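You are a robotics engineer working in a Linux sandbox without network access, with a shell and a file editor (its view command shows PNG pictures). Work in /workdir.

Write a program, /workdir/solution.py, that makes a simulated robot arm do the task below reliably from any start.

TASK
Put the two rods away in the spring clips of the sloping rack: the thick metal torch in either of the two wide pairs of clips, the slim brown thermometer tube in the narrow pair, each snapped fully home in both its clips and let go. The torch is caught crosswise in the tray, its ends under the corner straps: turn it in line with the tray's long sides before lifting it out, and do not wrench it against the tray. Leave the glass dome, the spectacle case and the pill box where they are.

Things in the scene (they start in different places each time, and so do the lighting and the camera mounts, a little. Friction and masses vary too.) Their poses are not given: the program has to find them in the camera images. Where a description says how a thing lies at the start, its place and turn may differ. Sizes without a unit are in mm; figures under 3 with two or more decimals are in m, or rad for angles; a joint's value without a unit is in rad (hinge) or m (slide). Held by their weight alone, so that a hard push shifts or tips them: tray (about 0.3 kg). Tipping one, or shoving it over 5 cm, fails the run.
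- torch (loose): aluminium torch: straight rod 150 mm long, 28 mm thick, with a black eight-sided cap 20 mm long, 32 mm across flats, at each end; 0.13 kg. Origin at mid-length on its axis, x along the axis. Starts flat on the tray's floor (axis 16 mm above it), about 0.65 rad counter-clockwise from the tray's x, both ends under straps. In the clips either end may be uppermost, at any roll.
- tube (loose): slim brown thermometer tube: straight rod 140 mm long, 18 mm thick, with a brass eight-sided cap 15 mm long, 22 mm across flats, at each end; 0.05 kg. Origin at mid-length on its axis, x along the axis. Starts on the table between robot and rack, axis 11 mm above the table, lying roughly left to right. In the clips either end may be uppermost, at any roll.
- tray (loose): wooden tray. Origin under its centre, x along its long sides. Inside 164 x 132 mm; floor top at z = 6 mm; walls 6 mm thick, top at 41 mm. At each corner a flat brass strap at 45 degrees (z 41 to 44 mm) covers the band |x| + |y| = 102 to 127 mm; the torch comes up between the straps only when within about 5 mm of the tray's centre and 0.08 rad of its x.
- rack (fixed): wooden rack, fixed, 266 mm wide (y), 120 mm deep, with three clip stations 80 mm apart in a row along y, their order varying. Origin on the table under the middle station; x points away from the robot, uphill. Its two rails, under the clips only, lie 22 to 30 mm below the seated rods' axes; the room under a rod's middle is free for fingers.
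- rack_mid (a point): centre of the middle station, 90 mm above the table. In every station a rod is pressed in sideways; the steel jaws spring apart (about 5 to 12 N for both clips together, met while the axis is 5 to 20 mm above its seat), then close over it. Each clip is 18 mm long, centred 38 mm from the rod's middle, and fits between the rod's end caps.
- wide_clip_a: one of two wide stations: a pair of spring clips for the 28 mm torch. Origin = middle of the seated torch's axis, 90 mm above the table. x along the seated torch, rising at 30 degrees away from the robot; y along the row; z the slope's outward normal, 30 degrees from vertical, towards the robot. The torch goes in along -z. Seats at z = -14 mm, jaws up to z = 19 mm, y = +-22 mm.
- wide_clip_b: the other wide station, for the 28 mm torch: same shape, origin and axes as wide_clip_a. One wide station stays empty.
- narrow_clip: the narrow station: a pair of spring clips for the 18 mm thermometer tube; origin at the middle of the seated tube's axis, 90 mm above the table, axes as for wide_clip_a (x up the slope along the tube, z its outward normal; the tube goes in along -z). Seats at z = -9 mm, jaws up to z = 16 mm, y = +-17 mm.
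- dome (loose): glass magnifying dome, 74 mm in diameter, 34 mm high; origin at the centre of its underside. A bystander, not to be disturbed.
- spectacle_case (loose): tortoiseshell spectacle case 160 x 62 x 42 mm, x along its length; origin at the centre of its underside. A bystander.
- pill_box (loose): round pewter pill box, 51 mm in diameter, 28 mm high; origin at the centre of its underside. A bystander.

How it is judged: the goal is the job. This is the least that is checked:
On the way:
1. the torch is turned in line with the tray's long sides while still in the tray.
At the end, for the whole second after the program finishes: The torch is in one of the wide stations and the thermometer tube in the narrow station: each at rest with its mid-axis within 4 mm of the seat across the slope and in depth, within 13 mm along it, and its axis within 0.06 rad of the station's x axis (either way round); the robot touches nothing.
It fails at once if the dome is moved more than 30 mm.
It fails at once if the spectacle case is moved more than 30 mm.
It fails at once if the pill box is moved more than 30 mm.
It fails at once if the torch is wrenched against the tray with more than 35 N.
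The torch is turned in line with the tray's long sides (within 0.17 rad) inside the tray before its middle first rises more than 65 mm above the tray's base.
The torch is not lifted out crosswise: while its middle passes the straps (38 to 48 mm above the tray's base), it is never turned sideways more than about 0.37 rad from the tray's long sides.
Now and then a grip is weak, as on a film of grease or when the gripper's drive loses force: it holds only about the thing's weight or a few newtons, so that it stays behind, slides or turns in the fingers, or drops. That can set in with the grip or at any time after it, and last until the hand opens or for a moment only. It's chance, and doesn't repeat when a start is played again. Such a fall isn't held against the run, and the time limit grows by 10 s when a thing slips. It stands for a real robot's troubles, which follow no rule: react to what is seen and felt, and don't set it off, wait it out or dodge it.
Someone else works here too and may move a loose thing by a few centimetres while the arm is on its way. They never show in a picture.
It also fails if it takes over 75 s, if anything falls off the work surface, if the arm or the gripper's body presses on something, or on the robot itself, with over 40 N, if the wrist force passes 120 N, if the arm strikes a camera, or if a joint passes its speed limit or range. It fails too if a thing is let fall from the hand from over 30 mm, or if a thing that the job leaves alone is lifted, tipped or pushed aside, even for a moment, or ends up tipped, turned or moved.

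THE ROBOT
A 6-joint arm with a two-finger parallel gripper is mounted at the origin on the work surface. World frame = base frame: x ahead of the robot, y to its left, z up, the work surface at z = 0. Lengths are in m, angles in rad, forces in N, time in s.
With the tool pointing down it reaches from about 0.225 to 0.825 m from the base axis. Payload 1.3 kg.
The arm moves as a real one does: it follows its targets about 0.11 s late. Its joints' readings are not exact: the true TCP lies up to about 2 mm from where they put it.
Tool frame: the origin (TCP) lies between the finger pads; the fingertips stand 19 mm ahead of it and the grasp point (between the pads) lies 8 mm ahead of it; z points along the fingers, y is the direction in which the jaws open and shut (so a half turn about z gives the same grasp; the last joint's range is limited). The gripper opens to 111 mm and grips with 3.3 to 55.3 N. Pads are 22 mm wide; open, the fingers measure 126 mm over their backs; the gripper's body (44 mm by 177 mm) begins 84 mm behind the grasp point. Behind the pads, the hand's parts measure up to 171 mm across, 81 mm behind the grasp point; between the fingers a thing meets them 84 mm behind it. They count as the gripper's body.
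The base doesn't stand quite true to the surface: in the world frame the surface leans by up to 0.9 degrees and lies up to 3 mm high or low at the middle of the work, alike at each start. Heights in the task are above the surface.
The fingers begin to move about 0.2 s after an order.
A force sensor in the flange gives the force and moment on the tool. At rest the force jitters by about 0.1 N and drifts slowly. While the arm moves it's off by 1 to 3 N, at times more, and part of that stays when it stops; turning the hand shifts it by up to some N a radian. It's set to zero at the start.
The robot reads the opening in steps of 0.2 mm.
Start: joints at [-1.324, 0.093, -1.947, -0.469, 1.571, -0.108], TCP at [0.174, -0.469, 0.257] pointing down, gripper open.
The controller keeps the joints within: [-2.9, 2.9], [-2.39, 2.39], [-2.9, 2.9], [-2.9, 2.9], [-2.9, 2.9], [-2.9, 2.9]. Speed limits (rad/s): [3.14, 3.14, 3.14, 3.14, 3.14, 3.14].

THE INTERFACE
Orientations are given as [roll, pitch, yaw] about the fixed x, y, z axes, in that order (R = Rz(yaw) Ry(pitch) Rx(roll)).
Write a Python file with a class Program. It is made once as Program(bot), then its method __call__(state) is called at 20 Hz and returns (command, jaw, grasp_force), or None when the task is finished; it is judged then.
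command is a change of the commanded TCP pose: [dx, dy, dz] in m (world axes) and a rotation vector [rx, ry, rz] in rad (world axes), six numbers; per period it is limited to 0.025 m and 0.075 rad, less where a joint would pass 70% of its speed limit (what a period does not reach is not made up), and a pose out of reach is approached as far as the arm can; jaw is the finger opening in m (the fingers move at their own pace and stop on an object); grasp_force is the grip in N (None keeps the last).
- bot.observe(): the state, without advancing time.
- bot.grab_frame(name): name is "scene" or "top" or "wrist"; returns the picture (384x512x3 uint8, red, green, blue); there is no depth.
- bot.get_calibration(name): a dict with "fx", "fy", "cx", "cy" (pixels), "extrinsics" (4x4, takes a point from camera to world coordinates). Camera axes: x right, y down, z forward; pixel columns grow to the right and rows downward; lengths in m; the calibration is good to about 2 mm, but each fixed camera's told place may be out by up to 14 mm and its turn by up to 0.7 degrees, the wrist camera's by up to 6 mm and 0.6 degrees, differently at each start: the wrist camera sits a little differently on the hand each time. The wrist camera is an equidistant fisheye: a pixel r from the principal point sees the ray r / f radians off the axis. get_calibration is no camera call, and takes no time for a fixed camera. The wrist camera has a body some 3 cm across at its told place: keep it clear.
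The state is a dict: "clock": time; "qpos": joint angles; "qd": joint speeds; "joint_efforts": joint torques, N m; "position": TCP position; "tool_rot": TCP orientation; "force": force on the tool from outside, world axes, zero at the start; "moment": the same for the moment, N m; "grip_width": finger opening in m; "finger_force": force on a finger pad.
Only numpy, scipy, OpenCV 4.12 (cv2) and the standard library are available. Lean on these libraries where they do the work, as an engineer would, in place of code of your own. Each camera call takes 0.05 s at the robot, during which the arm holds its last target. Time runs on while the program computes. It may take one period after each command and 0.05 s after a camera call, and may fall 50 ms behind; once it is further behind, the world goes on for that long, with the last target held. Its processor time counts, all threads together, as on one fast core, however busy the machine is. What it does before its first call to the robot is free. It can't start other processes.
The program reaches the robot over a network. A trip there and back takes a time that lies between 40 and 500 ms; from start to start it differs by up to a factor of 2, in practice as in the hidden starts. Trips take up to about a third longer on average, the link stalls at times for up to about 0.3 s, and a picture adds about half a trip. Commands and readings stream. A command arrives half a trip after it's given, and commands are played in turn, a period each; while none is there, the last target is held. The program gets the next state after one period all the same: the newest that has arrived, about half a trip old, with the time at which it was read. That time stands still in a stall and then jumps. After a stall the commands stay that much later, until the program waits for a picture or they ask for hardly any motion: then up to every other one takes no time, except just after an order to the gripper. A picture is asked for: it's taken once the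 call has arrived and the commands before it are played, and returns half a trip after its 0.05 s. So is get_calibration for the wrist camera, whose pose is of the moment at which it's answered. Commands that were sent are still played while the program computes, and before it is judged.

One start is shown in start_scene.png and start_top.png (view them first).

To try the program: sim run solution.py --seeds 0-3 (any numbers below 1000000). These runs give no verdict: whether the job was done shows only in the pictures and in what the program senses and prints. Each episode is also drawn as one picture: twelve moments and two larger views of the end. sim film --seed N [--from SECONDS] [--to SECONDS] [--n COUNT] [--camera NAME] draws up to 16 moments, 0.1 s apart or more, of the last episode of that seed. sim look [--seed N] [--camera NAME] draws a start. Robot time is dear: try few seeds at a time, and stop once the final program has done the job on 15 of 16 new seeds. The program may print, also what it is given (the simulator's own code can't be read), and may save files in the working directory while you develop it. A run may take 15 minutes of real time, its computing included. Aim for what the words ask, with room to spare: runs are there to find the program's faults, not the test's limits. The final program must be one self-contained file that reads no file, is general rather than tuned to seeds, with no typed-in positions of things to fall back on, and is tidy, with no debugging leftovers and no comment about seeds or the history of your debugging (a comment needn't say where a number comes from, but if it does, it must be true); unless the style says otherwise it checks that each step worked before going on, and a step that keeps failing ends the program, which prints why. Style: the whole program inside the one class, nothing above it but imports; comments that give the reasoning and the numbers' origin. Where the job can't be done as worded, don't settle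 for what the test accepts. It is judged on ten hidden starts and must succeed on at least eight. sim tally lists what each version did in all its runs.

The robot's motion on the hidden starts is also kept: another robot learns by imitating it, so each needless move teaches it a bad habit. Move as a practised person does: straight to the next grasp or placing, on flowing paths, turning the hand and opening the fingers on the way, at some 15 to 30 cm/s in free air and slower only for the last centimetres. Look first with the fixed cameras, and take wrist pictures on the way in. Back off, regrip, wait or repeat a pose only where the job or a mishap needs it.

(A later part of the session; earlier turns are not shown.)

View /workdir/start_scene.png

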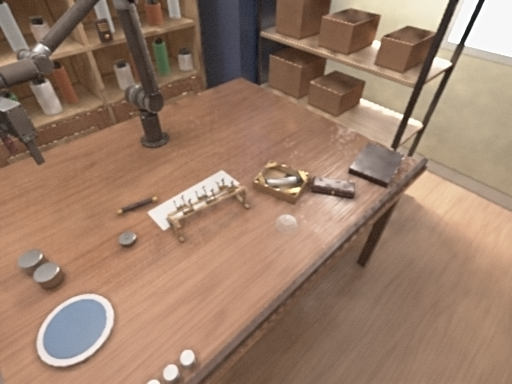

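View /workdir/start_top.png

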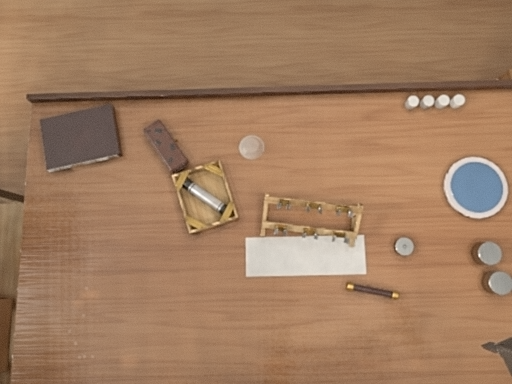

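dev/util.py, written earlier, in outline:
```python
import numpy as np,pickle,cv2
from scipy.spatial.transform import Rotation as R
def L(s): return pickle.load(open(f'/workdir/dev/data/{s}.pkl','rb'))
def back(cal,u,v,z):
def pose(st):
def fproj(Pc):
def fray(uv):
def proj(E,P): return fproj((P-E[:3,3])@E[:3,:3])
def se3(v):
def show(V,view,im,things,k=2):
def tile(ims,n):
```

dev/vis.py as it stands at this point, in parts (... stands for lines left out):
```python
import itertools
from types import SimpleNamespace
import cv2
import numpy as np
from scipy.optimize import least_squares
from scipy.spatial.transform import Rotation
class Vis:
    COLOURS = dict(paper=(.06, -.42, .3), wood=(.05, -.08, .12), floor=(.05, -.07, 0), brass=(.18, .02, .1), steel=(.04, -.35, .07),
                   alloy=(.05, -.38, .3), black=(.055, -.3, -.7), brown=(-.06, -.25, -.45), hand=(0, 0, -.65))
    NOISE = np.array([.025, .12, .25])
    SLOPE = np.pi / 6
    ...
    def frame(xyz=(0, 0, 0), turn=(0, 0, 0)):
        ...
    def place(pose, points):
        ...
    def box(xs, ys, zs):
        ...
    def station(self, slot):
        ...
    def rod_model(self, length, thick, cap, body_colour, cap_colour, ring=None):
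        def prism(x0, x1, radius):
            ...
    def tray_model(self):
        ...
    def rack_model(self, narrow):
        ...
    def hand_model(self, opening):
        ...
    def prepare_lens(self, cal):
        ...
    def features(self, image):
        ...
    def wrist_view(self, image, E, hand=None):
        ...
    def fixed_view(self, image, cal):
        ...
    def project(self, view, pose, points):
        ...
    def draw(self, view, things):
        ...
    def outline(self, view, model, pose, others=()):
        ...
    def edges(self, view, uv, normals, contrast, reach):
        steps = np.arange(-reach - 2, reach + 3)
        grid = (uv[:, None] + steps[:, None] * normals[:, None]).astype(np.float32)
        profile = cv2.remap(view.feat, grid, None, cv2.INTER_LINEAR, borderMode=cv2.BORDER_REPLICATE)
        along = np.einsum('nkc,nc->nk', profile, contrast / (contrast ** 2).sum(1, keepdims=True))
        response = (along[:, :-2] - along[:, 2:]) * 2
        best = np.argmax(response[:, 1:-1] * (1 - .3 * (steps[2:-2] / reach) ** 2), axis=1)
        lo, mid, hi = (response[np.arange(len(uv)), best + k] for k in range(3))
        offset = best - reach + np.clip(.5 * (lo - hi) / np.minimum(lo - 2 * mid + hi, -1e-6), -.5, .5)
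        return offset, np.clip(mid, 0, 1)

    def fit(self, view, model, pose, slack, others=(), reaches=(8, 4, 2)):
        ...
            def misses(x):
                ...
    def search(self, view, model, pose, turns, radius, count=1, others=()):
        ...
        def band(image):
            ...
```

```bash
cd /workdir; cat > solution.py <<'E'
import itertools
from types import SimpleNamespace

import cv2
import numpy as np
from scipy.spatial.transform import Rotation


class Program:
    """Puts the thermometer tube, then the torch, away in the rack's spring clips.

    Seeing: each thing is a set of coloured convex parts. Its drawing is slid over a picture to find
    it, and its outline is then fitted to the picture's edges. The top camera gives the layout; the
    wrist camera, calibrated on the fingers it sees, gives the last millimetres.

    Moving: the job is a generator that yields one target a period. Poses are 4x4 matrices. The hand's
    frame has its origin at the grasp point and z pointing back up the fingers, so a hand that holds
    a rod squarely has the rod's own frame, and a seated rod has its station's.
    """

    class Mishap(Exception):
        """A step did not work: the rod is looked for and fetched again."""

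    class Stuck(Exception):
        """The job cannot go on."""

    PERIOD = 0.05
    # The stated start, which is the controller's first target; the readings sag 8 mm below it.
    START_TCP, START_YAW = (0.174, -0.469, 0.257), -1.216
    # The work surface in the base frame, the same at each start: a plane through five fingertip touches.
    SURFACE_HEIGHT, SURFACE_LEAN = -0.002, (0.012, -0.0082, 0)

    FAST, NEAR, SLOW = 0.28, 0.14, 0.05  # m/s: in free air, close to things, for the last centimetres
    TURN_RATE = 1.2  # rad/s, under the controller's 1.5
    GRIP = 35  # N: enough to press a rod home, yet a jammed rod slides before the wrist's 120 N
    FIRM = 15  # N: more than the clips' 12 N, so a rod that bears this is on its seats
    BUMP = 25  # N: well over the force sensor's error on a moving, turning hand
    TRIES = 5

    # Colour features, as logarithms so that shade and the light's tint drop out: yellowness
    # (G*G / R*B), redness (R / B) and brightness. Each material's difference from the table top was
    # measured in wrist pictures; NOISE is the difference in each feature that counts as one unit.
    COLOURS = dict(paper=(0.06, -0.42, 0.3), wood=(0.05, -0.08, 0.12), floor=(0.05, -0.07, 0),
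                   brass=(0.18, 0.02, 0.1), steel=(0.04, -0.35, 0.07), alloy=(0.05, -0.38, 0.3),
                   black=(0.055, -0.3, -0.7), brown=(-0.06, -0.25, -0.45), hand=(0, 0, -0.65))
    NOISE = np.array([0.025, 0.12, 0.25])

    # How far a fit may be expected to move a thing: along and about its own x, y and z.
    LYING = (0.02, 0.02, 0.0012, 0.003, 0.003, 0.2)
    ANYHOW = (0.02, 0.02, 0.03, 0.001, 0.3, 0.2)
    HELD = (0.01, 0.0007, 0.0007, 0.001, 0.007, 0.007)
    SLIPPED = (0.02, 0.0005, 0.015, 0.001, 0.3, 0.005)
    SEEN = 0.3  # share of an outline that must be found; fits to the wrong thing stay below it

    def __init__(self, bot):
        cv2.setNumThreads(1)
        self.bot = bot
        self.surface = self.frame((0, 0, self.SURFACE_HEIGHT), self.SURFACE_LEAN)
        self.tool_to_hand = self.frame((0, 0, 0.008), (np.pi, 0, 0))
        self.goal = self.frame(self.START_TCP, (0, 0, self.START_YAW)) @ self.frame((0, 0, -0.008))
        self.jaw, self.grip = 0.111, self.GRIP
        self.tube = self.make_rod('tube', 18, 70, 55, ((0, 20, 'brown'), (20, 55, 'brown')), 'brass')
        # The torch has a black ring near each cap, measured in wrist pictures.
        self.torch = self.make_rod('torch', 28, 75, 55, ((0, 20, 'alloy'), (20, 48, 'alloy'),
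                                                         (48, 51, 'black'), (51, 55, 'alloy')), 'black')
        self.tray = self.make_thing('tray', self.tray_parts())
        self.pill_box = self.make_thing('pill box', [(self.prism(0, 28, 25.5)[:, ::-1], 'steel')])
        # One rack for each place the narrow station can have; the pictures vote among them.
        self.racks = {slot: self.make_thing('rack', self.rack_parts(slot)) for slot in (-1, 0, 1)}
        self.votes = dict.fromkeys(self.racks, 0.0)
        self.rack, self.narrow = self.racks[0], 0
        self.held = None
        self.steps = self.run()

    def __call__(self, state):
        self.state = state
        goal = next(self.steps, None)
        if goal is None:
            return None
        old, new = (pose @ np.linalg.inv(self.tool_to_hand) for pose in (self.goal, goal))
        self.goal = goal
        turn = Rotation.from_matrix(new[:3, :3] @ old[:3, :3].T).as_rotvec()
        return np.r_[new[:3, 3] - old[:3, 3], turn], self.jaw, self.grip

    # ---------------------------------------------------------------- the job

    def run(self):
        try:
            self.survey()
            # The tube goes first: it is nearer, and a seated torch would overhang the place where it lies.
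            leave = []
            for rod in (self.tube, self.torch):
                leave = yield from self.stow(rod, leave)
            yield from self.follow(self.path(leave))
            print('Both rods are seated in their clips.')
        except self.Stuck as why:
            print(f'Stopped: {why}.')

    def stow(self, rod, leave):
        """Fetches a rod and seats it. `leave` holds the waypoints that take the hand out of where it is,
        so that leaving flows into the next approach; the same is returned for the next rod."""
        for _ in range(self.TRIES):
            try:
                yield from self.fetch(rod, leave)
                yield from self.carry(rod)
                yield from self.seat(rod)
                return [(self.goal @ self.frame((0, 0, 0.06)), self.NEAR)]
            except self.Mishap as why:
                print(f'The {rod.name} {why}.')
                leave = yield from self.find_again(rod)
        raise self.Stuck(f'the {rod.name} was not seated in {self.TRIES} tries')

    def fetch(self, rod, leave):
        """Goes to the rod, looks at it on the way in, and grips its middle."""
        for _ in range(self.TRIES):
            grasp = self.plan_grasp(rod)
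            self.jaw = grasp.opening
            yield from self.follow(self.route(leave, self.hover(rod, grasp), rod))
            view = yield from self.look()
            self.see_from_hover(view, rod)
            grasp, planned = self.plan_grasp(rod), grasp
            if grasp.room < 0.002:
                raise self.Stuck(f'there is no room for the fingers anywhere on the {rod.name}')
            # A very different grasp is reached, and checked, from a hover of its own.
            if self.angle(grasp.pose, planned.pose) > 0.7:
                leave = []
                continue
            self.jaw = grasp.opening
            yield from self.follow(self.path([(grasp.pose @ self.frame((0, 0, 0.05)), self.NEAR),
                                              (grasp.pose @ self.frame((0, 0, 0.012)), self.NEAR),
                                              (grasp.pose, self.SLOW)]), feel=True)
            if not grasp.by_end:
                yield from self.close_on(rod)
                if rod is self.torch and self.in_tray(rod.pose):
                    yield from self.turn_in_tray()
                return
            leave = yield from self.pull_clear(rod)
        raise self.Stuck(f'the {rod.name} could not be brought within reach of the fingers')

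    def close_on(self, rod):
        """Closes the fingers, and checks by their opening and their force that they have the rod."""
        for _ in range(2):
            self.jaw = 0
            yield from self.wait_for(lambda: self.state['finger_force'] > self.GRIP / 2, 1.4)
            # Between the rod's thickness and that of a cap across its corners.
            if not -0.004 < self.state['grip_width'] - rod.thickness < 0.008:
                raise self.Mishap('was not between the fingers')
            if self.state['finger_force'] > self.GRIP / 2:
                break
            print(f'The grip on the {rod.name} is weak.')
            yield from self.let_go(rod)
        self.jaw = 0
        # The fingers have centred the rod and turned it square to their pads.
        x, _, z, _, pitch, _ = self.numbers(np.linalg.inv(self.goal) @ self.facing(rod.pose, self.goal))
        rod.in_hand = self.frame((x, 0, z), (0, pitch, 0))
        self.held = rod

    def let_go(self, rod):
        self.held = None
        self.jaw = rod.thickness + 0.02
        yield from self.hold(7)  # the fingers start 0.2 s after the order

    def pull_clear(self, rod):
        """Slides a rod that lies too far under the rack out by its end, and leaves it on the table."""
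        yield from self.close_on(rod)
        middle = np.linalg.inv(self.rack.pose) @ self.goal @ rod.in_hand
        # 125 mm before the rack's centre line an upright hand has room at the rod's middle.
        back = max(middle[0, 3] + 0.125, 0.04)
        ends = [self.frame(self.rack.pose[:3, :3] @ (-back, side, 0)) @ self.goal
                for side in (0, 0.03, -0.03, 0.06, -0.06)]
        up = self.frame((0, 0, 0.003))
        yield from self.follow(self.clearest(
            (self.path([(up @ self.goal, self.SLOW), (up @ end, self.NEAR), (end, self.SLOW)]) for end in ends),
            rod, 0.012), feel=True)
        rod.pose = self.lying(self.goal @ rod.in_hand, rod.rest)
        yield from self.let_go(rod)
        return [(self.frame((0, 0, 0.04)) @ self.goal, self.NEAR)]

    def turn_in_tray(self):
        """Turns the gripped torch in line with the tray, at its centre, and looks that it is so."""
        torch, tray = self.torch, self.tray
        for attempt in range(4):
            view = yield from self.look(0 if attempt == 0 else 3)
            self.check_grip()
            pose, score = self.fit(view, tray.parts, tray.pose, self.LYING, [(torch.parts, torch.pose)])
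            if score < self.SEEN:
                raise self.Mishap('lies in a tray that is not where it was seen')
            tray.pose = pose
            seen = self.fit(view, torch.parts, self.hand() @ torch.in_hand, self.HELD, [(tray.parts, pose)], (4, 2, 2))[0]
            torch.in_hand[0, 3] = (np.linalg.inv(self.hand()) @ seen)[0, 3]
            torch.pose = self.hand() @ torch.in_hand
            x, y, _, _, _, yaw = self.numbers(np.linalg.inv(tray.pose) @ self.facing(torch.pose, tray.pose))
            if np.hypot(x, y) < 0.0035 and abs(yaw) < 0.04:  # the straps allow 5 mm and 0.08 rad
                return
            # The caps have 3 mm of room between floor and straps: ride just off the floor.
            centred = self.facing(tray.pose, torch.pose) @ self.frame((0, 0, 0.022)) @ np.linalg.inv(torch.in_hand)
            centred[2, 3] = self.goal[2, 3] + (0.001 if attempt == 0 else 0)
            yield from self.follow(self.path([(centred, self.SLOW)], turn_rate=0.9), feel=True)
        raise self.Mishap('would not come in line with the tray')

    def carry(self, rod):
        """Lifts the rod and brings it over its station in one move."""
        # It rises straight until it is clear of the straps, or first backs out from under the clips.
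        starts = [self.frame(self.rack.pose[:3, :3] @ (-back, 0, 0.1 * back)) @ self.goal
                  for back in ((0,) if self.in_tray(rod.pose) else (0, 0.02, 0.04, 0.07))]
        lifts = [[(start, self.NEAR), (self.frame((0, 0, 0.065)) @ start, self.NEAR)] for start in starts]
        leave = max(lifts, key=lambda lift: min(self.room(self.path(lift)[6:], rod), 0.01))
        above = self.station(rod) @ self.frame((0, 0, 0.055)) @ np.linalg.inv(rod.in_hand)
        yield from self.follow(self.route(leave, above, rod))

    def seat(self, rod):
        """Lines the rod up with its clips by a picture of both, presses it home and lets go."""
        for _ in range(3):
            aimed_at = self.station(rod)
            view = yield from self.look()
            self.check_grip()
            self.see_in_hand(view, rod)
            x, _, z, _, pitch, _ = self.numbers(rod.in_hand)
            # The fingers have 18 mm of room either way between the clips.
            if abs(x) + 0.02 * abs(pitch) > 0.02 or abs(pitch) > 0.4:
                yield from self.put_down(rod)
                raise self.Mishap('had slid too far in the fingers to go between the clips')
            if not self.see_rack(view, [(rod.parts, self.hand() @ rod.in_hand)]):
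                continue
            if np.linalg.norm((self.station(rod) - aimed_at)[:3, 3]) < 0.04:
                break
            above = self.station(rod) @ self.frame((0, 0, 0.055)) @ np.linalg.inv(rod.in_hand)
            yield from self.follow(self.route([], above, rod))
        else:
            yield from self.put_down(rod)
            raise self.Stuck('the rack could not be made out from above its clips')

        for _ in range(3):
            firm = yield from self.press(rod)
            yield from self.let_go(rod)
            view = yield from self.look(0)
            x, y, z, _, pitch, yaw = self.see_in_clips(view, rod)
            # A rod that only rests on the jaws lies 20 mm high, or 0.26 rad askew if one end is in.
            if abs(x) < 0.011 and abs(y) < 0.004 and abs(z) < (0.009 if firm else 0.004) and abs(pitch) < 0.12:
                return
            if abs(x) > 0.025 or abs(y) > 0.008 or abs(yaw) > 0.15 or z > 0.035:
                break
            print(f'The {rod.name} is not home in its clips: gripping it afresh.')
            middle = self.station(rod) @ self.frame((np.clip(x, -0.012, 0.012), 0, max(z - 0.003, 0)))
            yield from self.follow(self.path([(middle, self.NEAR)]))
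            yield from self.close_on(rod)
            rod.in_hand = self.frame(rod.in_hand[:3, 3])
        raise self.Mishap('did not go into its clips')

    def press(self, rod):
        """Presses the rod along the slope's normal until its seats push back; tells whether they did."""
        # An off-centre grip is shared between the fingers' room and the rod's play in the clips.
        x = rod.in_hand[0, 3]
        station = self.station(rod) @ self.frame((x - np.clip(x, -0.014, 0.014), 0, 0))

        def at(height):
            return station @ self.frame((0, 0, height)) @ np.linalg.inv(rod.in_hand)

        free = self.state['force']
        height = (np.linalg.inv(station) @ self.goal @ rod.in_hand)[2, 3]
        approach = [(at(0.04), self.NEAR), (at(0.028), self.NEAR)] if height > 0.04 else []
        # The arm is stiff, some 5 to 10 N a millimetre, and the force is reported late. So it stops
        # just past the seats, and goes on in small steps only if they have not pushed back yet.
        for depth in (0.002, 0.004, 0.006):
            yield from self.follow(self.path(approach + [(at(-depth), self.SLOW)], blend=5))
            approach = []
            yield from self.catch_up()
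            self.check_grip()
            if (self.state['force'] - free) @ station[:3, 2] > self.FIRM:
                return True
        return False

    def put_down(self, rod):
        """Lays a badly held rod on a free place before the rack, where it can be gripped afresh."""
        spots = [self.lying(self.rack.pose @ self.frame((-back, side, 0)), rod.rest + 0.005)
                 for back in (0.17, 0.22) for side in (0, 0.08, -0.08, -0.16)]
        spots.sort(key=lambda spot: np.linalg.norm((spot - self.goal)[:3, 3]))
        spot = max(spots, key=lambda spot: min(self.room([spot], rod), 0.03))
        yield from self.follow(self.path([(self.goal @ self.frame((0, 0, 0.02)), self.NEAR),
                                          (self.frame((0, 0, 0.13)) @ spot, self.FAST),
                                          (self.frame((0, 0, 0.06)) @ spot, self.NEAR)]))
        self.grip = 12  # light, so that the table levels a dangling rod
        yield from self.follow(self.path([(spot, 2 * self.SLOW)]))
        rod.pose = self.lying(spot @ self.frame((rod.in_hand[0, 3], 0, 0)), rod.rest)
        self.grip = self.GRIP

    def find_again(self, rod):
        """Opens the hand after a mishap and looks for the rod: first from the wrist, then from the top."""
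        yield from self.let_go(rod)
        rod.disturbed = True
        # A low hand sees little, and its fingers may be down among other things.
        rise = 0.06 if self.goal[2, 3] < 0.07 or self.room([self.goal], rod) < 0.02 else 0
        yield from self.follow(self.path([(self.goal @ self.frame((0, 0, rise)), self.NEAR)]))
        view = yield from self.look()
        if not self.find_rod(view, rod, self.lying(self.hand(), rod.rest), 0.25, np.pi / 2):
            # Draw the arm back towards its base, out of the top camera's way.
            heading = np.arctan2(self.goal[1, 3], self.goal[0, 3])
            aside = self.frame(turn=(0, 0, heading)) @ self.frame((0.26, 0, 0.2))
            yield from self.follow(self.route([], aside, rod))
            yield from self.hold(4)
            view = self.top_view()
            if not self.find_rod(view, rod, self.middle_of(view, rod.rest), 0.5, np.pi / 2):
                raise self.Stuck(f'the {rod.name} is nowhere to be seen')
        return []

    # ---------------------------------------------------------------- planning

    def station(self, rod):
        """The tube's station, or for the torch the wide one nearer to the tray."""
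        def pose(slot):
            return self.rack.pose @ self.station_frame(slot)
        if rod is self.tube:
            return pose(self.narrow)
        return min((pose(slot) for slot in self.racks if slot != self.narrow),
                   key=lambda wide: np.linalg.norm((wide - self.tray.pose)[:3, 3]))

    def in_tray(self, pose):
        x, y, z = (np.linalg.inv(self.tray.pose) @ pose)[:3, 3]
        return abs(x) < 0.05 and abs(y) < 0.055 and z < 0.032

    def plan_grasp(self, rod):
        """The plainest grasp that leaves the hand room. Beside the rack the hand leans away about the
        rod's axis; a rod under the rack is taken by one end, from a slant, only to be pulled clear."""
        def grasp(axis, along=0.0, lean=0.0, skew=0.0, slant=0.0, spare=0.032):
            opening = rod.thickness + spare
            pose = (axis @ self.frame((along, 0, 0), (0, 0, skew)) @ self.frame(turn=(0, -slant, 0))
                    @ self.frame(turn=(lean, 0, 0)))
            # The fingertips stand 11 mm beyond the grasp point; keep their corners 2.5 mm off the table.
            tips = self.box((-11, 11), (-opening * 500 - 7, opening * 500 + 7), (-11,))
            short = max(0.0025 - self.place(np.linalg.inv(self.surface) @ pose, tips)[:, 2].min(), 0)
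            pose = self.frame((0, 0, short)) @ pose if slant else pose @ self.frame((0, 0, short))
            way_in = [pose @ self.frame((0, 0, back)) for back in (0, 0.015, 0.03, 0.05)]
            return SimpleNamespace(pose=pose, opening=opening, by_end=abs(along) > 0.02,
                                   room=self.room(way_in, rod, opening))

        def turning(axis):
            yaw = self.numbers(axis)[5]
            return abs(yaw - self.numbers(self.goal)[5]) + 1.1 * abs(yaw - self.numbers(self.rack.pose)[5])

        ends = [rod.pose, rod.pose @ self.frame(turn=(0, 0, np.pi))]
        axis = min(ends, key=turning)
        plain = [dict(axis=axis)] + [dict(axis=axis, along=along, lean=lean, spare=0.018)
                                     for along in (0, 0.01, -0.01) for lean in (0, 0.08, -0.08, 0.16, -0.16)]
        # Fingers that close askew on the end turn the rod square to them, so the hand can face the rack more.
        by_end = [dict(axis=end, along=0.02 - rod.reach, slant=slant, skew=skew, spare=0.018 + 0.04 * abs(skew))
                  for slant, size in ((0.4, 0), (0.7, 0), (0.7, 0.3), (1.0, 0), (1.0, 0.3), (0.7, 0.6), (1.0, 0.6),
                                      (1.15, 0.6), (1.15, 0.85))
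                  for end in ends for skew in [-size * np.sign(self.numbers(np.linalg.inv(self.rack.pose) @ end)[5])]
                  if abs(self.numbers(end)[5] + skew) < 1.9]
        tried = []
        for options, enough in ((plain, 0.004), (by_end, 0.002)):
            for option in options:
                tried.append(grasp(**option))
                if tried[-1].room > 0.007:
                    return tried[-1]
            best = max(tried, key=lambda candidate: candidate.room)
            if best.room > enough:
                break
        return best

    def hover(self, rod, grasp):
        """Where the picture on the way in is taken: as near as the top camera's error of 2 cm allows."""
        poses = [self.frame((0, 0, 0.075 + extra - 0.05 * grasp.pose[2, 2])) @ grasp.pose
                 @ self.frame((0, 0, 0.05 + extra)) for extra in np.arange(0, 0.05, 0.007)]
        return max(poses, key=lambda pose: min(self.room([pose], rod), 0.025))

    def route(self, leave, target, rod):
        """A path through the `leave` waypoints to a target, arched no higher than the things between ask."""
        start = self.numbers(leave[-1][0] if leave else self.goal)
        end = self.numbers(target)

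        def arched(height):
            via = [start + share * (end - start) + (0, 0, height, 0, 0, 0) for share in (0.25, 0.75)]
            return self.path(leave + [(self.pose_of(v), self.FAST) for v in via] + [(target, self.FAST)])

        skip = len(self.path(leave)) - 3 if leave else 0
        return self.clearest((arched(height) for height in (0, 0.025, 0.05, 0.08, 0.12)), rod, 0.02, skip)

    def clearest(self, paths, rod, enough, skip=4):
        """The first path with enough room, or with as much as its ends have; failing that the roomiest."""
        tried = []
        for path in paths:
            part = path[min(skip, len(path) - 1):]
            tried.append((self.room(part[::2], rod), path))
            if tried[-1][0] > min(enough, self.room([part[0], part[-1]], rod) - 0.002):
                return path
        return max(tried, key=lambda entry: entry[0])[1]

    def room(self, poses, rod, opening=None):
        """The least distance from the hand, and the rod if it is held, to the other things, over some poses."""
        half = 500 * (opening or (rod.thickness if self.held else self.jaw))
        # From the hand's stated sizes, in mm: fingertips, finger roots, their carriages, body, wrist, camera.
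        boxes = [((-11, -half - 9, -11), (11, half + 9, 35)), ((-11, -half - 12, 35), (11, half + 12, 76)),
                 ((-17, -half - 31, 76), (17, half + 31, 84)), ((-22, -92, 84), (22, 92, 130)),
                 ((-45, -45, 115), (45, 45, 260)), ((30, 0, 132), (93, 46, 176))]
        if self.held:
            size = np.array([rod.reach, rod.rest, rod.rest])
            boxes.append(1000 * (rod.in_hand[:3, 3] + [-size, size]))
        low, high = (np.array(boxes, np.float32) / 1000).transpose(1, 0, 2)[..., None]
        things = (self.rack, self.tray, self.pill_box, self.tube if rod is self.torch else self.torch)
        cloud = np.vstack([self.place(thing.pose, thing.cloud) for thing in things if thing.pose is not None])
        least = 0.05
        for pose in poses:
            points = self.place(np.linalg.inv(pose), cloud).T.astype(np.float32)
            points = points[:, (np.abs(points[:2]).max(0) < 0.13) & (points[2] > -0.065)]
            beyond = np.maximum(low - points, points - high)
            distance = np.linalg.norm(np.maximum(beyond, 0), axis=1) + np.minimum(beyond.max(1), 0)
            least = distance.min(initial=least)
        return float(least)

    # ---------------------------------------------------------------- moving

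    def path(self, waypoints, blend=9, turn_rate=TURN_RATE):
        """One pose a period from the present target through (pose, speed) waypoints. Smoothing over
        `blend` periods rounds the corners and eases the start and the stop."""
        knots = np.array([self.numbers(self.goal)] + [self.numbers(pose) for pose, _ in waypoints])
        legs = np.diff(knots, axis=0)
        spans = np.maximum(np.linalg.norm(legs[:, :3], axis=1) / [speed for _, speed in waypoints],
                           np.linalg.norm(legs[:, 3:], axis=1) / turn_rate)
        times = np.r_[0, np.cumsum(spans + 1e-6)] / self.PERIOD
        ticks = np.arange(2 - blend, times[-1] + blend)
        window = np.hanning(blend + 2)[1:-1]
        smooth = [np.convolve(np.interp(ticks, times, column), window / window.sum(), 'valid') for column in knots.T]
        return self.pose_of(np.transpose(smooth))

    def follow(self, path, feel=False):
        """Plays a path, watching the grip and, with `feel`, for a push that should not be there."""
        free = self.state['force']
        for pose in path:
            self.check_grip()
            if feel and np.linalg.norm(self.state['force'] - free) > self.BUMP:
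                self.goal = self.goal.copy()
                yield from self.follow(self.path([(self.hand(), self.NEAR)], blend=3))
                raise self.Mishap('or the hand ran into something')
            yield pose

    def check_grip(self):
        if self.held and self.state['grip_width'] < self.held.thickness - 0.005:
            raise self.Mishap('slipped out of the fingers')

    def hold(self, periods):
        for _ in range(periods):
            yield self.goal

    def wait_for(self, condition, seconds):
        until = self.state['clock'] + seconds
        while not condition() and self.state['clock'] < until:
            yield self.goal

    def catch_up(self):
        """Waits until the state shows the last command: the wrist's calibration is answered only then."""
        yield from self.hold(3)  # the arm follows 0.11 s late
        self.bot.get_calibration('wrist')
        self.state = self.bot.observe()

    def look(self, settle=3):
        """A wrist picture, once the arm has had `settle` periods to come to rest."""
        yield from self.hold(settle)
        image = self.bot.grab_frame('wrist')
        self.state = self.bot.observe()
        hand = self.hand()
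        # What the controller cut from a command is not made up, so a large gap means the targets differ.
        if np.linalg.norm((hand - self.goal)[:3, 3]) > 0.012 or self.angle(hand, self.goal) > 0.05:
            self.goal = hand
        tool = hand @ np.linalg.inv(self.tool_to_hand)
        return self.wrist_view(image, tool @ self.camera, [(self.hand_parts(self.state['grip_width']), tool)])

    def hand(self):
        """The hand's pose as last read."""
        return self.pose_of(np.r_[self.state['position'], self.state['tool_rot']]) @ self.tool_to_hand

    # ---------------------------------------------------------------- finding things

    def survey(self):
        """Finds everything in the top picture and calibrates the wrist camera."""
        view = self.top_view()
        self.calibrate_wrist()
        middle = self.middle_of(view, 0)
        # The rack faces away from the robot; the tray is the same after a half turn.
        for thing, spread in ((self.rack, 0.6), (self.tray, np.pi / 2)):
            thing.pose, score = self.find(view, thing.parts, middle, 0.5, spread)
            if score < 0.25:
                raise self.Stuck(f'the {thing.name} is not to be seen in the top picture')
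        self.vote(view, self.rack.pose, [], 1)
        self.torch.pose = self.tray.pose @ self.frame((0, 0, 0.022), (0, 0, 0.65))
        self.tube.pose, score = self.find(view, self.tube.parts, self.middle_of(view, self.tube.rest), 0.5, np.pi / 2,
                                          self.scenery(self.tube), count=5)
        if score < 0.25:
            raise self.Stuck('the tube is not to be seen in the top picture')
        # The pill box is the one bystander that can stand near the tube.
        pose, score = self.find(view, self.pill_box.parts, self.lying(self.tube.pose, 0), 0.25, 0, self.scenery(None))
        self.pill_box.pose = pose if score > 0.4 else None

    def calibrate_wrist(self):
        """The camera sits up to 6 mm from its told place; the hand's outline in its picture tells where."""
        told = self.bot.get_calibration('wrist')
        image = self.bot.grab_frame('wrist')
        self.state = self.bot.observe()
        lens = self.lens_of(told)
        self.flat_lens = lens + [[0, 0, 74], [0, 0, 33], [0, 0, 0]]  # 660 x 450 holds the fisheye's field
        self.flatten = cv2.fisheye.initUndistortRectifyMap(lens, np.zeros(4), np.eye(3), self.flat_lens,
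                                                           (660, 450), cv2.CV_16SC2)
        tool_in_camera = np.linalg.inv(told['extrinsics']) @ self.hand() @ np.linalg.inv(self.tool_to_hand)
        parts = [(self.place(tool_in_camera, points), colour) for points, colour in self.hand_parts(self.state['grip_width'])]
        starts = [self.frame(shift) for shift in np.vstack([np.zeros(3), 0.003 * np.eye(3), -0.003 * np.eye(3)])]
        shift, score = self.best_fit(self.wrist_view(image, np.eye(4), []), parts, starts,
                                     (0.006,) * 3 + (0.02,) * 3, reaches=(20, 10, 5, 2, 2))
        if score < 0.5:
            raise self.Stuck('the fingers could not be made out in the wrist picture')
        self.camera = np.linalg.inv(shift @ tool_in_camera)

    def scenery(self, but):
        """The known things, as (parts, pose), that may hide or border the one looked for."""
        return [(thing.parts, thing.pose) for thing in (self.rack, self.tray, self.tube, self.torch)
                if thing is not but and thing.pose is not None]

    def vote(self, view, pose, others, weight):
        """Fits the rack with the narrow station in each place, and keeps the one the pictures favour."""
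        fits = {slot: self.fit(view, rack.parts, pose, self.LYING, others, (2, 2)) for slot, rack in self.racks.items()}
        for slot, (_, score) in fits.items():
            self.votes[slot] += weight * score
        self.narrow = max(self.votes, key=self.votes.get)
        self.rack = self.racks[self.narrow]
        self.rack.pose = fits[self.narrow][0]

    def see_rack(self, view, others):
        """Corrects the rack's pose from a wrist picture, if enough of it is in view."""
        if len(self.outline(view, self.rack.parts, self.rack.pose, others)[0]) < 250:
            return False
        pose, score = self.find(view, self.rack.parts, self.lying(self.rack.pose, 0), 0.025, 0, others)
        if score > 0.25:
            self.vote(view, self.lying(pose, 0), others, 2)
        return score > 0.25

    def see_from_hover(self, view, rod):
        """Finds the rod, and what stands next to it, again: someone may have moved it meanwhile."""
        if rod is self.tube and not rod.disturbed:
            before = self.rack.pose
            self.see_rack(view, [])
            # The top camera's error is much the same for all that it saw.
            shift = self.frame((self.rack.pose - before)[:3, 3])
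            for thing in (self.tray, self.torch, self.pill_box):
                if thing.pose is not None:
                    thing.pose = shift @ thing.pose
        if self.in_tray(rod.pose):
            pose, score = self.find(view, self.tray.parts, self.lying(self.tray.pose, 0), 0.08, 0.5)
            if score < self.SEEN:
                raise self.Mishap('is in a tray that could not be made out')
            rod.pose = pose @ np.linalg.inv(self.tray.pose) @ rod.pose
            self.tray.pose = pose
            found = self.find_rod(view, rod, rod.pose, 0.02, 0.15)
        else:
            found = self.find_rod(view, rod, rod.pose, 0.08, 0.6)
        if not found:
            raise self.Mishap('is not where it was seen')

    def find_rod(self, view, rod, near, radius, spread):
        """Looks for a loose rod: flat on the table or in the tray, or after a mishap propped on something."""
        others = self.scenery(rod)
        fits = []
        for pose in self.search(view, rod.parts, near, radius, spread, 4 if rod.disturbed else 2):
            inside = self.in_tray(self.lying(pose, rod.rest))
            flat = self.lying(self.along_sight(view, pose, rod.rest + 0.006 * inside), rod.rest + 0.006 * inside)
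            # The torch's rings look like the edges of its caps 7 mm off, so start from either side too.
            starts = [flat @ self.frame((along, 0, 0)) for along in (0, 0.005, -0.005)]
            fits.append(self.best_fit(view, rod.parts, starts, self.LYING, others))
            if rod.disturbed:
                starts = [self.lying(self.along_sight(view, pose, height), height) @ self.frame(turn=(0, pitch, 0))
                          for height, pitch in itertools.product((0.045, 0.1), (0, 0.4, -0.4))]
                propped, score = self.best_fit(view, rod.parts, starts, self.ANYHOW, others, (14, 7, 3, 2))
                if propped[2, 3] > flat[2, 3] + 0.008:
                    fits.append((propped, score - 0.05))  # the freer fit must earn its freedom
        pose, score = max(fits, key=lambda fit: fit[1])
        if score > self.SEEN:
            rod.pose = self.pose_of(self.numbers(pose) * (1, 1, 1, 0, 1, 1))
        return score > self.SEEN

    def see_in_hand(self, view, rod):
        """Measures how the rod lies in the fingers, in which it can only slide and pitch."""
        expected = self.hand() @ rod.in_hand
        others = [(self.rack.parts, self.rack.pose)]
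        pose, score = self.fit(view, rod.parts, expected, self.HELD, others, (4, 2, 2))
        loose, loose_score = self.fit(view, rod.parts, expected, self.SLIPPED, others, (14, 7, 3, 2))
        if max(score, loose_score) < 0.5:
            starts = [expected @ self.frame((along, 0, 0), (0, pitch, 0))
                      for along in (0, 0.015, -0.015, 0.035, -0.035) for pitch in (0, 0.3, -0.3, 0.7, -0.7)]
            loose, loose_score = self.best_fit(view, rod.parts, starts, self.SLIPPED, others, (14, 7, 3, 2))
        if loose_score > score + 0.06:
            pose, score = loose, loose_score
        if score < self.SEEN:
            pose = expected @ self.frame(turn=(0, np.pi / 4, 0))  # out of sight only if it dangles
        rod.in_hand = np.linalg.inv(self.hand()) @ pose

    def see_in_clips(self, view, rod):
        """Where a released rod is in its station's frame: seated, on the jaws, or with one end in."""
        station = self.station(rod)
        others = self.scenery(rod)
        starts = [station @ self.frame((along, 0, height), (0, pitch, 0)) for along in (0, -0.007)
                  for height, pitch in ((0, 0), (0.021, 0), (0.011, 0.27), (0.011, -0.27))]
        rod.pose, score = self.best_fit(view, rod.parts, starts, (0.01, 0.001, 0.004, 0.001, 0.04, 0.01), others, (7, 3, 2))
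        if score < self.SEEN:
            raise self.Mishap('is not to be seen in its clips')
        return self.numbers(np.linalg.inv(station) @ rod.pose)

    # ---------------------------------------------------------------- pictures

    def top_view(self):
        image, told = self.bot.grab_frame('top'), self.bot.get_calibration('top')
        return self.make_view(self.features(image), self.lens_of(told), told['extrinsics'], [], 2)

    def wrist_view(self, image, pose, hand):
        flat = cv2.remap(self.features(image), *self.flatten, cv2.INTER_LINEAR, borderMode=cv2.BORDER_REPLICATE)
        return self.make_view(flat, self.flat_lens, pose, hand, 3)

    @staticmethod
    def make_view(features, lens, pose, hand, step):
        """A pinhole picture. `hand` is what hides part of it, `step` the pixels between samples of it."""
        return SimpleNamespace(features=features, lens=lens, pose=pose, inverse=np.linalg.inv(pose), hand=hand, step=step)

    @staticmethod
    def lens_of(told):
        return np.array([[told['fx'], 0, told['cx']], [0, told['fy'], told['cy']], [0, 0, 1]])

    def features(self, image):
        logs = cv2.LUT(image, np.log(np.arange(256, dtype=np.float32) + 12))  # the 12 quiets dark pixels
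        mix = np.array([[-1, 2, -1], [1, 0, -1], [1 / 3] * 3]) / self.NOISE[:, None]
        features = cv2.GaussianBlur(cv2.transform(logs, mix), (0, 0), 0.8)
        return features - np.median(features[60:300:6, ::6], axis=(0, 1))  # most of that is table top

    def project(self, view, pose, points):
        seen = self.place(view.inverse @ pose, points) @ view.lens.T
        return seen[:, :2] / np.maximum(seen[:, 2:], 0.01)

    def along_sight(self, view, pose, height):
        """A pose slid along the camera's line of sight to a height above the table."""
        eye, at = view.pose[:3, 3], pose[:3, 3]
        share = (self.lying(pose, height)[2, 3] - at[2]) / (eye[2] - at[2])
        return self.frame(share * (eye - at)) @ pose

    def middle_of(self, view, height):
        """The place that a camera looks at."""
        ahead = self.frame(self.place(view.pose, np.array([0, 0, 1.0])))
        return self.lying(self.along_sight(view, ahead, height), height)

    def draw(self, view, things):
        """Paints the parts of (parts, pose) things by number; also gives their colours and the first's hulls."""
        parts = [(points, colour, pose, n) for n, (model, pose) in enumerate(things) for points, colour in model]
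        # The cameras look down, so higher parts cover lower ones, nearer ones their equals, and the hand all.
        centres = np.vstack([self.place(pose, np.array([points.mean(0) for points, _ in model])) for model, pose in things])
        rank = centres[:, 2] - 0.05 * np.linalg.norm(centres - view.pose[:3, 3], axis=1) + [p[1] == 'hand' for p in parts]
        labels, hulls = np.zeros(view.features.shape[:2], np.uint8), []
        for i in np.argsort(rank):
            points, _, pose, n = parts[i]
            pixels = self.project(view, pose, points)
            hull = cv2.convexHull(pixels.astype(np.float32), returnPoints=False)[:, 0]
            cv2.fillConvexPoly(labels, np.round(pixels[hull] * 16).astype(np.int32), int(i) + 1, shift=4)
            if n == 0:
                hulls.append((i + 1, points[hull]))
        palette = np.array([(0, 0, 0)] + [self.COLOURS[p[1]] for p in parts]) / self.NOISE
        return labels, palette.astype(np.float32), hulls

    def outline(self, view, parts, pose, others):
        """Points on a thing's visible edges, their outward normals in the picture, and the colour step there."""
        labels, palette, hulls = self.draw(view, [(parts, pose), *others, *view.hand])
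        starts = np.vstack([hull for _, hull in hulls])
        ends = np.vstack([np.roll(hull, -1, axis=0) for _, hull in hulls])
        owners = np.concatenate([[label] * len(hull) for label, hull in hulls])
        sides = self.project(view, pose, ends) - self.project(view, pose, starts)
        lengths = np.linalg.norm(sides, axis=1)
        counts = np.minimum(np.round(lengths / view.step), 300).astype(int)
        side = np.repeat(np.arange(len(starts)), counts)
        shares = (np.arange(len(side)) - (np.cumsum(counts) - counts)[side] + 0.5) / counts[side]
        points = starts[side] + shares[:, None] * (ends - starts)[side]
        pixels = self.project(view, pose, points)
        inside = np.all((pixels > 8) & (pixels < np.array(labels.shape[::-1]) - 9), axis=1)
        points, pixels, side = points[inside], pixels[inside], side[inside]
        normals = sides[side, ::-1] * (1, -1) / lengths[side, None]

        def beside(image, distance):
            return image[tuple(np.round(pixels + distance * normals).astype(int).T[::-1])]

        inner, outer = beside(labels, -1), beside(labels, 2)
        # A sheet of paper lies on the table, and things may lie on it.
        paper = self.COLOURS['paper'] / self.NOISE
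        on_paper = (outer == 0) & (beside(view.features, 5) @ paper > 0.6 * paper @ paper)
        steps = palette[inner] - palette[outer] - on_paper[:, None] * paper
        by_hand = outer >= len(palette) - sum(len(model) for model, _ in view.hand)
        keep = (inner == owners[side]) & ~by_hand & (np.linalg.norm(steps, axis=1) > 1)
        return points[keep], normals[keep], steps[keep]

    @staticmethod
    def edges(view, pixels, normals, steps, reach):
        """How far along each normal the expected colour step is found, and how fully (0 to 1)."""
        offsets = np.arange(-reach - 2, reach + 3)
        grid = (pixels[:, None] + offsets[:, None] * normals[:, None]).astype(np.float32)
        colours = cv2.remap(view.features, grid, None, cv2.INTER_LINEAR, borderMode=cv2.BORDER_REPLICATE)
        profile = np.einsum('nkc,nc->nk', colours, steps / (steps ** 2).sum(1, keepdims=True))
        response = 2 * (profile[:, :-2] - profile[:, 2:])  # a blurred step makes half its change in 2 pixels
        best = np.argmax(response[:, 1:-1] * (1 - 0.3 * (offsets[2:-2] / reach) ** 2), axis=1)
        before, peak, after = (response[np.arange(len(pixels)), best + k] for k in range(3))
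        fraction = np.clip(0.5 * (before - after) / np.minimum(before - 2 * peak + after, -1e-6), -0.5, 0.5)
        return best - reach + fraction, np.clip(peak, 0, 1)

    def fit(self, view, parts, start, slack, others=(), reaches=(8, 4, 2)):
        """Moves a thing's outline onto the edges found within each of `reaches` pixels in turn, by robust
        least squares with `slack` as the prior. Returns the pose and the share of the outline found."""
        def posed(change):
            return start @ self.frame(*(change * slack).reshape(2, 3))

        change = np.zeros(6)
        for reach in reaches:
            points, normals, steps = self.outline(view, parts, posed(change), others)
            if len(points) < 25:
                return start, 0.0
            pixels = self.project(view, posed(change), points)
            offsets, strengths = self.edges(view, pixels, normals, steps, reach)
            slopes = np.transpose([((self.project(view, posed(change + nudge), points) - pixels) * normals).sum(1)
                                   for nudge in 1e-3 * np.eye(6)]) * 1e3
            step = np.zeros(6)
            for scale in np.maximum(reach / np.array([1, 2, 4, 4]), 0.7):
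                # Neighbouring samples share their errors, so eight of them count as one.
                weights = strengths ** 2 / (1 + ((slopes @ step - offsets) / scale) ** 2) / 8
                step = np.linalg.solve(slopes.T @ (slopes * weights[:, None]) + np.eye(6),
                                       slopes.T @ (weights * offsets) - change)
            change = change + step
        return posed(change), float(np.mean(strengths * np.exp(-((slopes @ step - offsets) / 1.5) ** 2)))

    def best_fit(self, view, parts, starts, slack, others=(), reaches=(8, 4, 2)):
        return max((self.fit(view, parts, start, slack, others, reaches) for start in starts), key=lambda fit: fit[1])

    def search(self, view, parts, pose, radius, spread, count, hidden=()):
        """Slides a thing's drawing, turned by up to `spread` either way, over the picture within `radius`
        of a pose, leaving out what the `hidden` things cover. Returns the `count` likeliest poses."""
        k, margin = view.step, 40

        def detail(image):
            small = cv2.resize(image, None, fx=1 / k, fy=1 / k, interpolation=cv2.INTER_AREA)
            return np.tanh((cv2.GaussianBlur(small, (0, 0), 0.8) - cv2.GaussianBlur(small, (0, 0), 3.5)) / 1.5)

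        picture = detail(view.features)
        if hidden or view.hand:
            covered = cv2.dilate(self.draw(view, [*hidden, *view.hand])[0], np.ones((4 * k - 5,) * 2))
            picture[covered[k // 2::k, k // 2::k] > 0] = 0
        picture = cv2.copyMakeBorder(picture, *[margin] * 4, cv2.BORDER_CONSTANT)
        centre = self.place(pose, np.vstack([points for points, _ in parts]).mean(0))
        eye = view.pose[:3, 3]
        reach = int(radius * view.lens[0, 0] / np.linalg.norm(centre - eye) / k) + 1
        found = []
        for turn in np.linspace(-spread, spread, 2 * int(np.ceil(spread / 0.16)) + 1):
            turned = pose @ self.frame(turn=(0, 0, turn))
            labels, palette, _ = self.draw(view, [(parts, turned)])
            palette[0] = 0.4 * np.array(self.COLOURS['paper']) / self.NOISE  # suits table and paper alike
            x, y, w, h = np.array(cv2.boundingRect(labels)) // k
            x0, y0 = max(x - 5, 0), max(y - 5, 0)
            template = detail(palette[labels[y0 * k:(y + h + 6) * k, x0 * k:(x + w + 6) * k]])
            corner = np.array([x0, y0]) + margin
            (left, top), (right, bottom) = np.maximum(corner - reach, 0), corner + template.shape[1::-1] + reach
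            _, score, _, at = cv2.minMaxLoc(cv2.matchTemplate(picture[top:bottom, left:right], template, cv2.TM_CCORR))
            pixel = self.project(view, np.eye(4), centre[None])[0] + k * (np.add(at, (left, top)) - corner)
            ray = view.pose[:3, :3] @ np.linalg.solve(view.lens, [*pixel, 1])
            shift = eye + ray * (centre[2] - eye[2]) / ray[2] - centre
            found.append((score / ((template ** 2).sum() + 1), self.frame(shift) @ turned))
        return [pose for _, pose in sorted(found, key=lambda entry: -entry[0])[:count]]

    def find(self, view, parts, near, radius, spread, others=(), count=2):
        """The pose and score of a thing that lies flat at the same height as `near`."""
        height = (np.linalg.inv(self.surface) @ near)[2, 3]
        starts = [self.lying(pose, height) for pose in self.search(view, parts, near, radius, spread, count, others)]
        return self.best_fit(view, parts, starts, self.LYING, others, (3 * view.step - 1, 4, 2))

    # ---------------------------------------------------------------- shapes
    # Sizes are in mm and as stated in the task, but for those marked as measured in wrist pictures.

    @staticmethod
    def box(xs, ys, zs):
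        return np.array(list(itertools.product(xs, ys, zs))) / 1000

    @staticmethod
    def prism(x0, x1, radius):
        turns = np.arange(12) * np.pi / 6
        return np.array([(x, radius * np.cos(t), radius * np.sin(t)) for x in (x0, x1) for t in turns]) / 1000

    @staticmethod
    def make_thing(name, parts, **more):
        """A thing's `cloud`, for clearances, samples its parts' edges and diagonals every 4 mm or so."""
        lines = [np.linspace(a, b, int(np.linalg.norm(a - b) / 0.004) + 2)
                 for points, _ in parts for a, b in itertools.combinations(np.unique(points, axis=0), 2)]
        cloud = np.vstack(lines)
        cloud = cloud[np.unique(np.round(cloud / 0.005), axis=0, return_index=True)[1]]
        corners = np.vstack([points for points, _ in parts])
        return SimpleNamespace(name=name, parts=parts, cloud=np.vstack([cloud, corners]), pose=None, **more)

    def make_rod(self, name, thickness, reach, body_reach, bands, cap_colour):
        """`bands` run from the middle to a cap; caps stand 2 mm proud, and the rod rests on them."""
        radius = thickness / 2
        parts = [(self.prism(s * a, s * b, radius), colour) for s in (-1, 1) for a, b, colour in bands]
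        parts += [(self.prism(s * body_reach, s * reach, radius + 2.3), cap_colour) for s in (-1, 1)]
        return self.make_thing(name, parts, thickness=thickness / 1000, reach=reach / 1000, rest=(radius + 2) / 1000,
                               in_hand=np.eye(4), disturbed=False)

    def tray_parts(self):
        # The repeated lower corners put the body's centre below the torch's, so that it is painted first.
        parts = [(self.box((-88, 88), (-72, 72), (0, 0, 0, 41)), 'floor')]
        for s in (-1, 1):
            parts += [(self.box((-88, 88), (66 * s, 72 * s), (41,)), 'wood'),
                      (self.box((82 * s, 88 * s), (-72, 72), (41,)), 'wood')]
        for sx, sy in itertools.product((-1, 1), repeat=2):
            for near, far, ends in ((102, 114.5, (-45, 23)), (114.5, 127, (-35, 13))):  # two strips; ends measured
                strip = self.box((near / 2 ** 0.5, far / 2 ** 0.5), ends, (41, 44))
                parts.append((self.place(self.frame(turn=(0, 0, np.pi / 4)), strip) * (sx, sy, 1), 'brass'))
        return parts

    def tray_cloud(self):
        return None

    def station_frame(self, slot):
        return self.frame((0, 0.08 * slot, 0.09), (0, -np.pi / 6, 0))

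    def rack_parts(self, narrow):
        slope = self.station_frame(0)
        parts = []
        for s in (-1, 1):
            side = (121 * s, 133 * s)  # feet, legs, sloping sides and the rails' breadth: measured
            parts += [(self.box((-50, 70), side, (0, 10)), 'wood'),
                      (self.box((-26, -14), side, (10, 38)), 'wood'),
                      (self.box((42, 54), side, (10, 72)), 'wood'),
                      (self.place(slope, self.box((-48, 52), side, (-42, -30))), 'wood'),
                      (self.place(slope, self.box((28 * s, 48 * s), (-133, 133), (-30, -22))), 'wood')]
        for slot, end in itertools.product((-1, 0, 1), (-1, 1)):
            radius, top = (9, 16) if slot == narrow else (14, 19)
            xs = (29 * end, 47 * end)
            clip = [(self.box(xs, (-radius - 3, radius + 3), (-22, -radius)), 'brass')]
            for s in (-1, 1):  # the jaws' flared lips: measured
                clip.append((np.vstack([self.box(xs, (s * (radius - 2), s * (radius + 2)), (top - 9,)),
                                        self.box(xs, (s * (radius + 7.5),), (top,))]), 'steel'))
            parts += [(self.place(self.station_frame(slot), points), colour) for points, colour in clip]
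        return parts

    def hand_parts(self, opening):
        """The hand as its camera sees it, in the tool's frame: body, then fingers, pads and carriages; measured."""
        finger = [np.vstack([self.box((-10.3, 10.3), (3, 7.2), (19,)), self.box((-10.3, 10.3), (3, 11.7), (-68,))]),
                  self.box((-9.6, 9.6), (0, 3), (16.2, -33.8)), self.box((-16.9, 16.9), (5.7, 30.7), (-68, -76))]
        return [(self.box((-22, 15.6), (-96, 96), (-77.5, -110)), 'hand')] + [
            ((points + (0, opening / 2, 0)) * (1, s, 1), 'hand') for s in (-1, 1) for points in finger]

    # ---------------------------------------------------------------- poses

    @staticmethod
    def frame(shift=(0, 0, 0), turn=(0, 0, 0)):
        pose = np.eye(4)
        pose[:3, :3] = cv2.Rodrigues(np.array(turn, float))[0]
        pose[:3, 3] = shift
        return pose

    @staticmethod
    def place(pose, points):
        return points @ pose[:3, :3].T + pose[:3, 3]

    @staticmethod
    def numbers(pose):
        """A pose as x, y, z, roll, pitch, yaw."""
        return np.r_[pose[:3, 3], Rotation.from_matrix(pose[:3, :3]).as_euler('xyz')]

    @staticmethod
    def pose_of(numbers):
        """The reverse of `numbers`, for one pose or for many."""
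        poses = np.tile(np.eye(4), numbers.shape[:-1] + (1, 1))
        poses[..., :3, :3] = Rotation.from_euler('xyz', numbers[..., 3:]).as_matrix()
        poses[..., :3, 3] = numbers[..., :3]
        return poses

    @staticmethod
    def angle(one, other):
        return Rotation.from_matrix(one[:3, :3].T @ other[:3, :3]).magnitude()

    def facing(self, pose, like):
        """The pose of a thing that is the same after a half turn, with its x the way `like` has it."""
        return pose if pose[:3, 0] @ like[:3, 0] > 0 else pose @ self.frame(turn=(0, 0, np.pi))

    def lying(self, pose, height):
        """A pose laid level at a height above the table, keeping its place and heading."""
        x, y, _, _, _, yaw = self.numbers(np.linalg.inv(self.surface) @ pose)
        return self.surface @ self.frame((x, y, height), (0, 0, yaw))
E
python3 - <<'E'
s=open('/workdir/solution.py').read()
s=s.replace("""    def tray_cloud(self):
        return None

""","")
s=s.replace("self.make_thing('tray', self.tray_parts())","self.make_thing('tray', self.tray_parts(), hollow=1)")
s=s.replace('''    def make_thing(name, parts, **more):
        """A thing's `cloud`, for clearances, samples its parts' edges and diagonals every 4 mm or so."""
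''','''    def make_thing(name, parts, hollow=0, **more):
        """A thing's `cloud`, for clearances, samples the edges and diagonals of all but its first `hollow` parts."""
''').replace("for points, _ in parts for a, b in itertools.combinations","for points, _ in parts[hollow:] for a, b in itertools.combinations")
open('/workdir/solution.py','w').write(s)
E
cd dev; cat > t6.py <<'E'
from util import *; import sys,time; sys.path.insert(0,'..')
from solution import Program
import copy
cal=dict(L('s0')['top'][1]);cal['extrinsics']=cal['extrinsics'].copy();cal['extrinsics'][:3,3]=np.mean([L(f's{s}')['top'][1]['extrinsics'][:3,3] for s in range(12)],0)
class Bot:
    def __init__(s,n):
        s.d=L(f's{n%12}')
        if n>=12: s.d['top']=(cv2.imread(f'looks/{n}.png')[...,::-1].copy(),cal)
    def grab_frame(s,c): return s.d[c][0]
    def get_calibration(s,c): return s.d[c][1]
    def observe(s): return s.d['state']
P0=Program(None);P0.steps=None
if __name__=='__main__':
  for n in (map(int,sys.argv[1:]) if sys.argv[1:] else range(92)):
    P=copy.deepcopy(P0);P.bot=Bot(n);t=time.process_time()
    try: P.survey()
    except P.Stuck as e: print(n,e);continue
    t1=time.process_time();g=P.plan_grasp(P.tube);P.jaw=g.opening;h=P.hover(P.tube,g);path=P.route([],h,P.tube);t2=time.process_time()
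    I=np.linalg.inv(P.rack.pose);g2=P.plan_grasp(P.torch)
    print(n,round(t1-t,2),round(t2-t1,2),P.narrow,'tube',pr(I@P.tube.pose)[[0,1,5]].round(2),'pill',None if P.pill_box.pose is None else pr(P.pill_box.pose)[:2].round(),'grasp',pr(np.linalg.inv(P.facing(P.tube.pose,g.pose))@g.pose).round(2),round(g.room*1e3,1),'END' if g.by_end else '',round(h[2,3],3),round(P.room(path,P.tube),3),round(g2.room,3),(P.camera[:3,3]*1e3).round(1) if n<12 else '')
E
python3 t6.py
```

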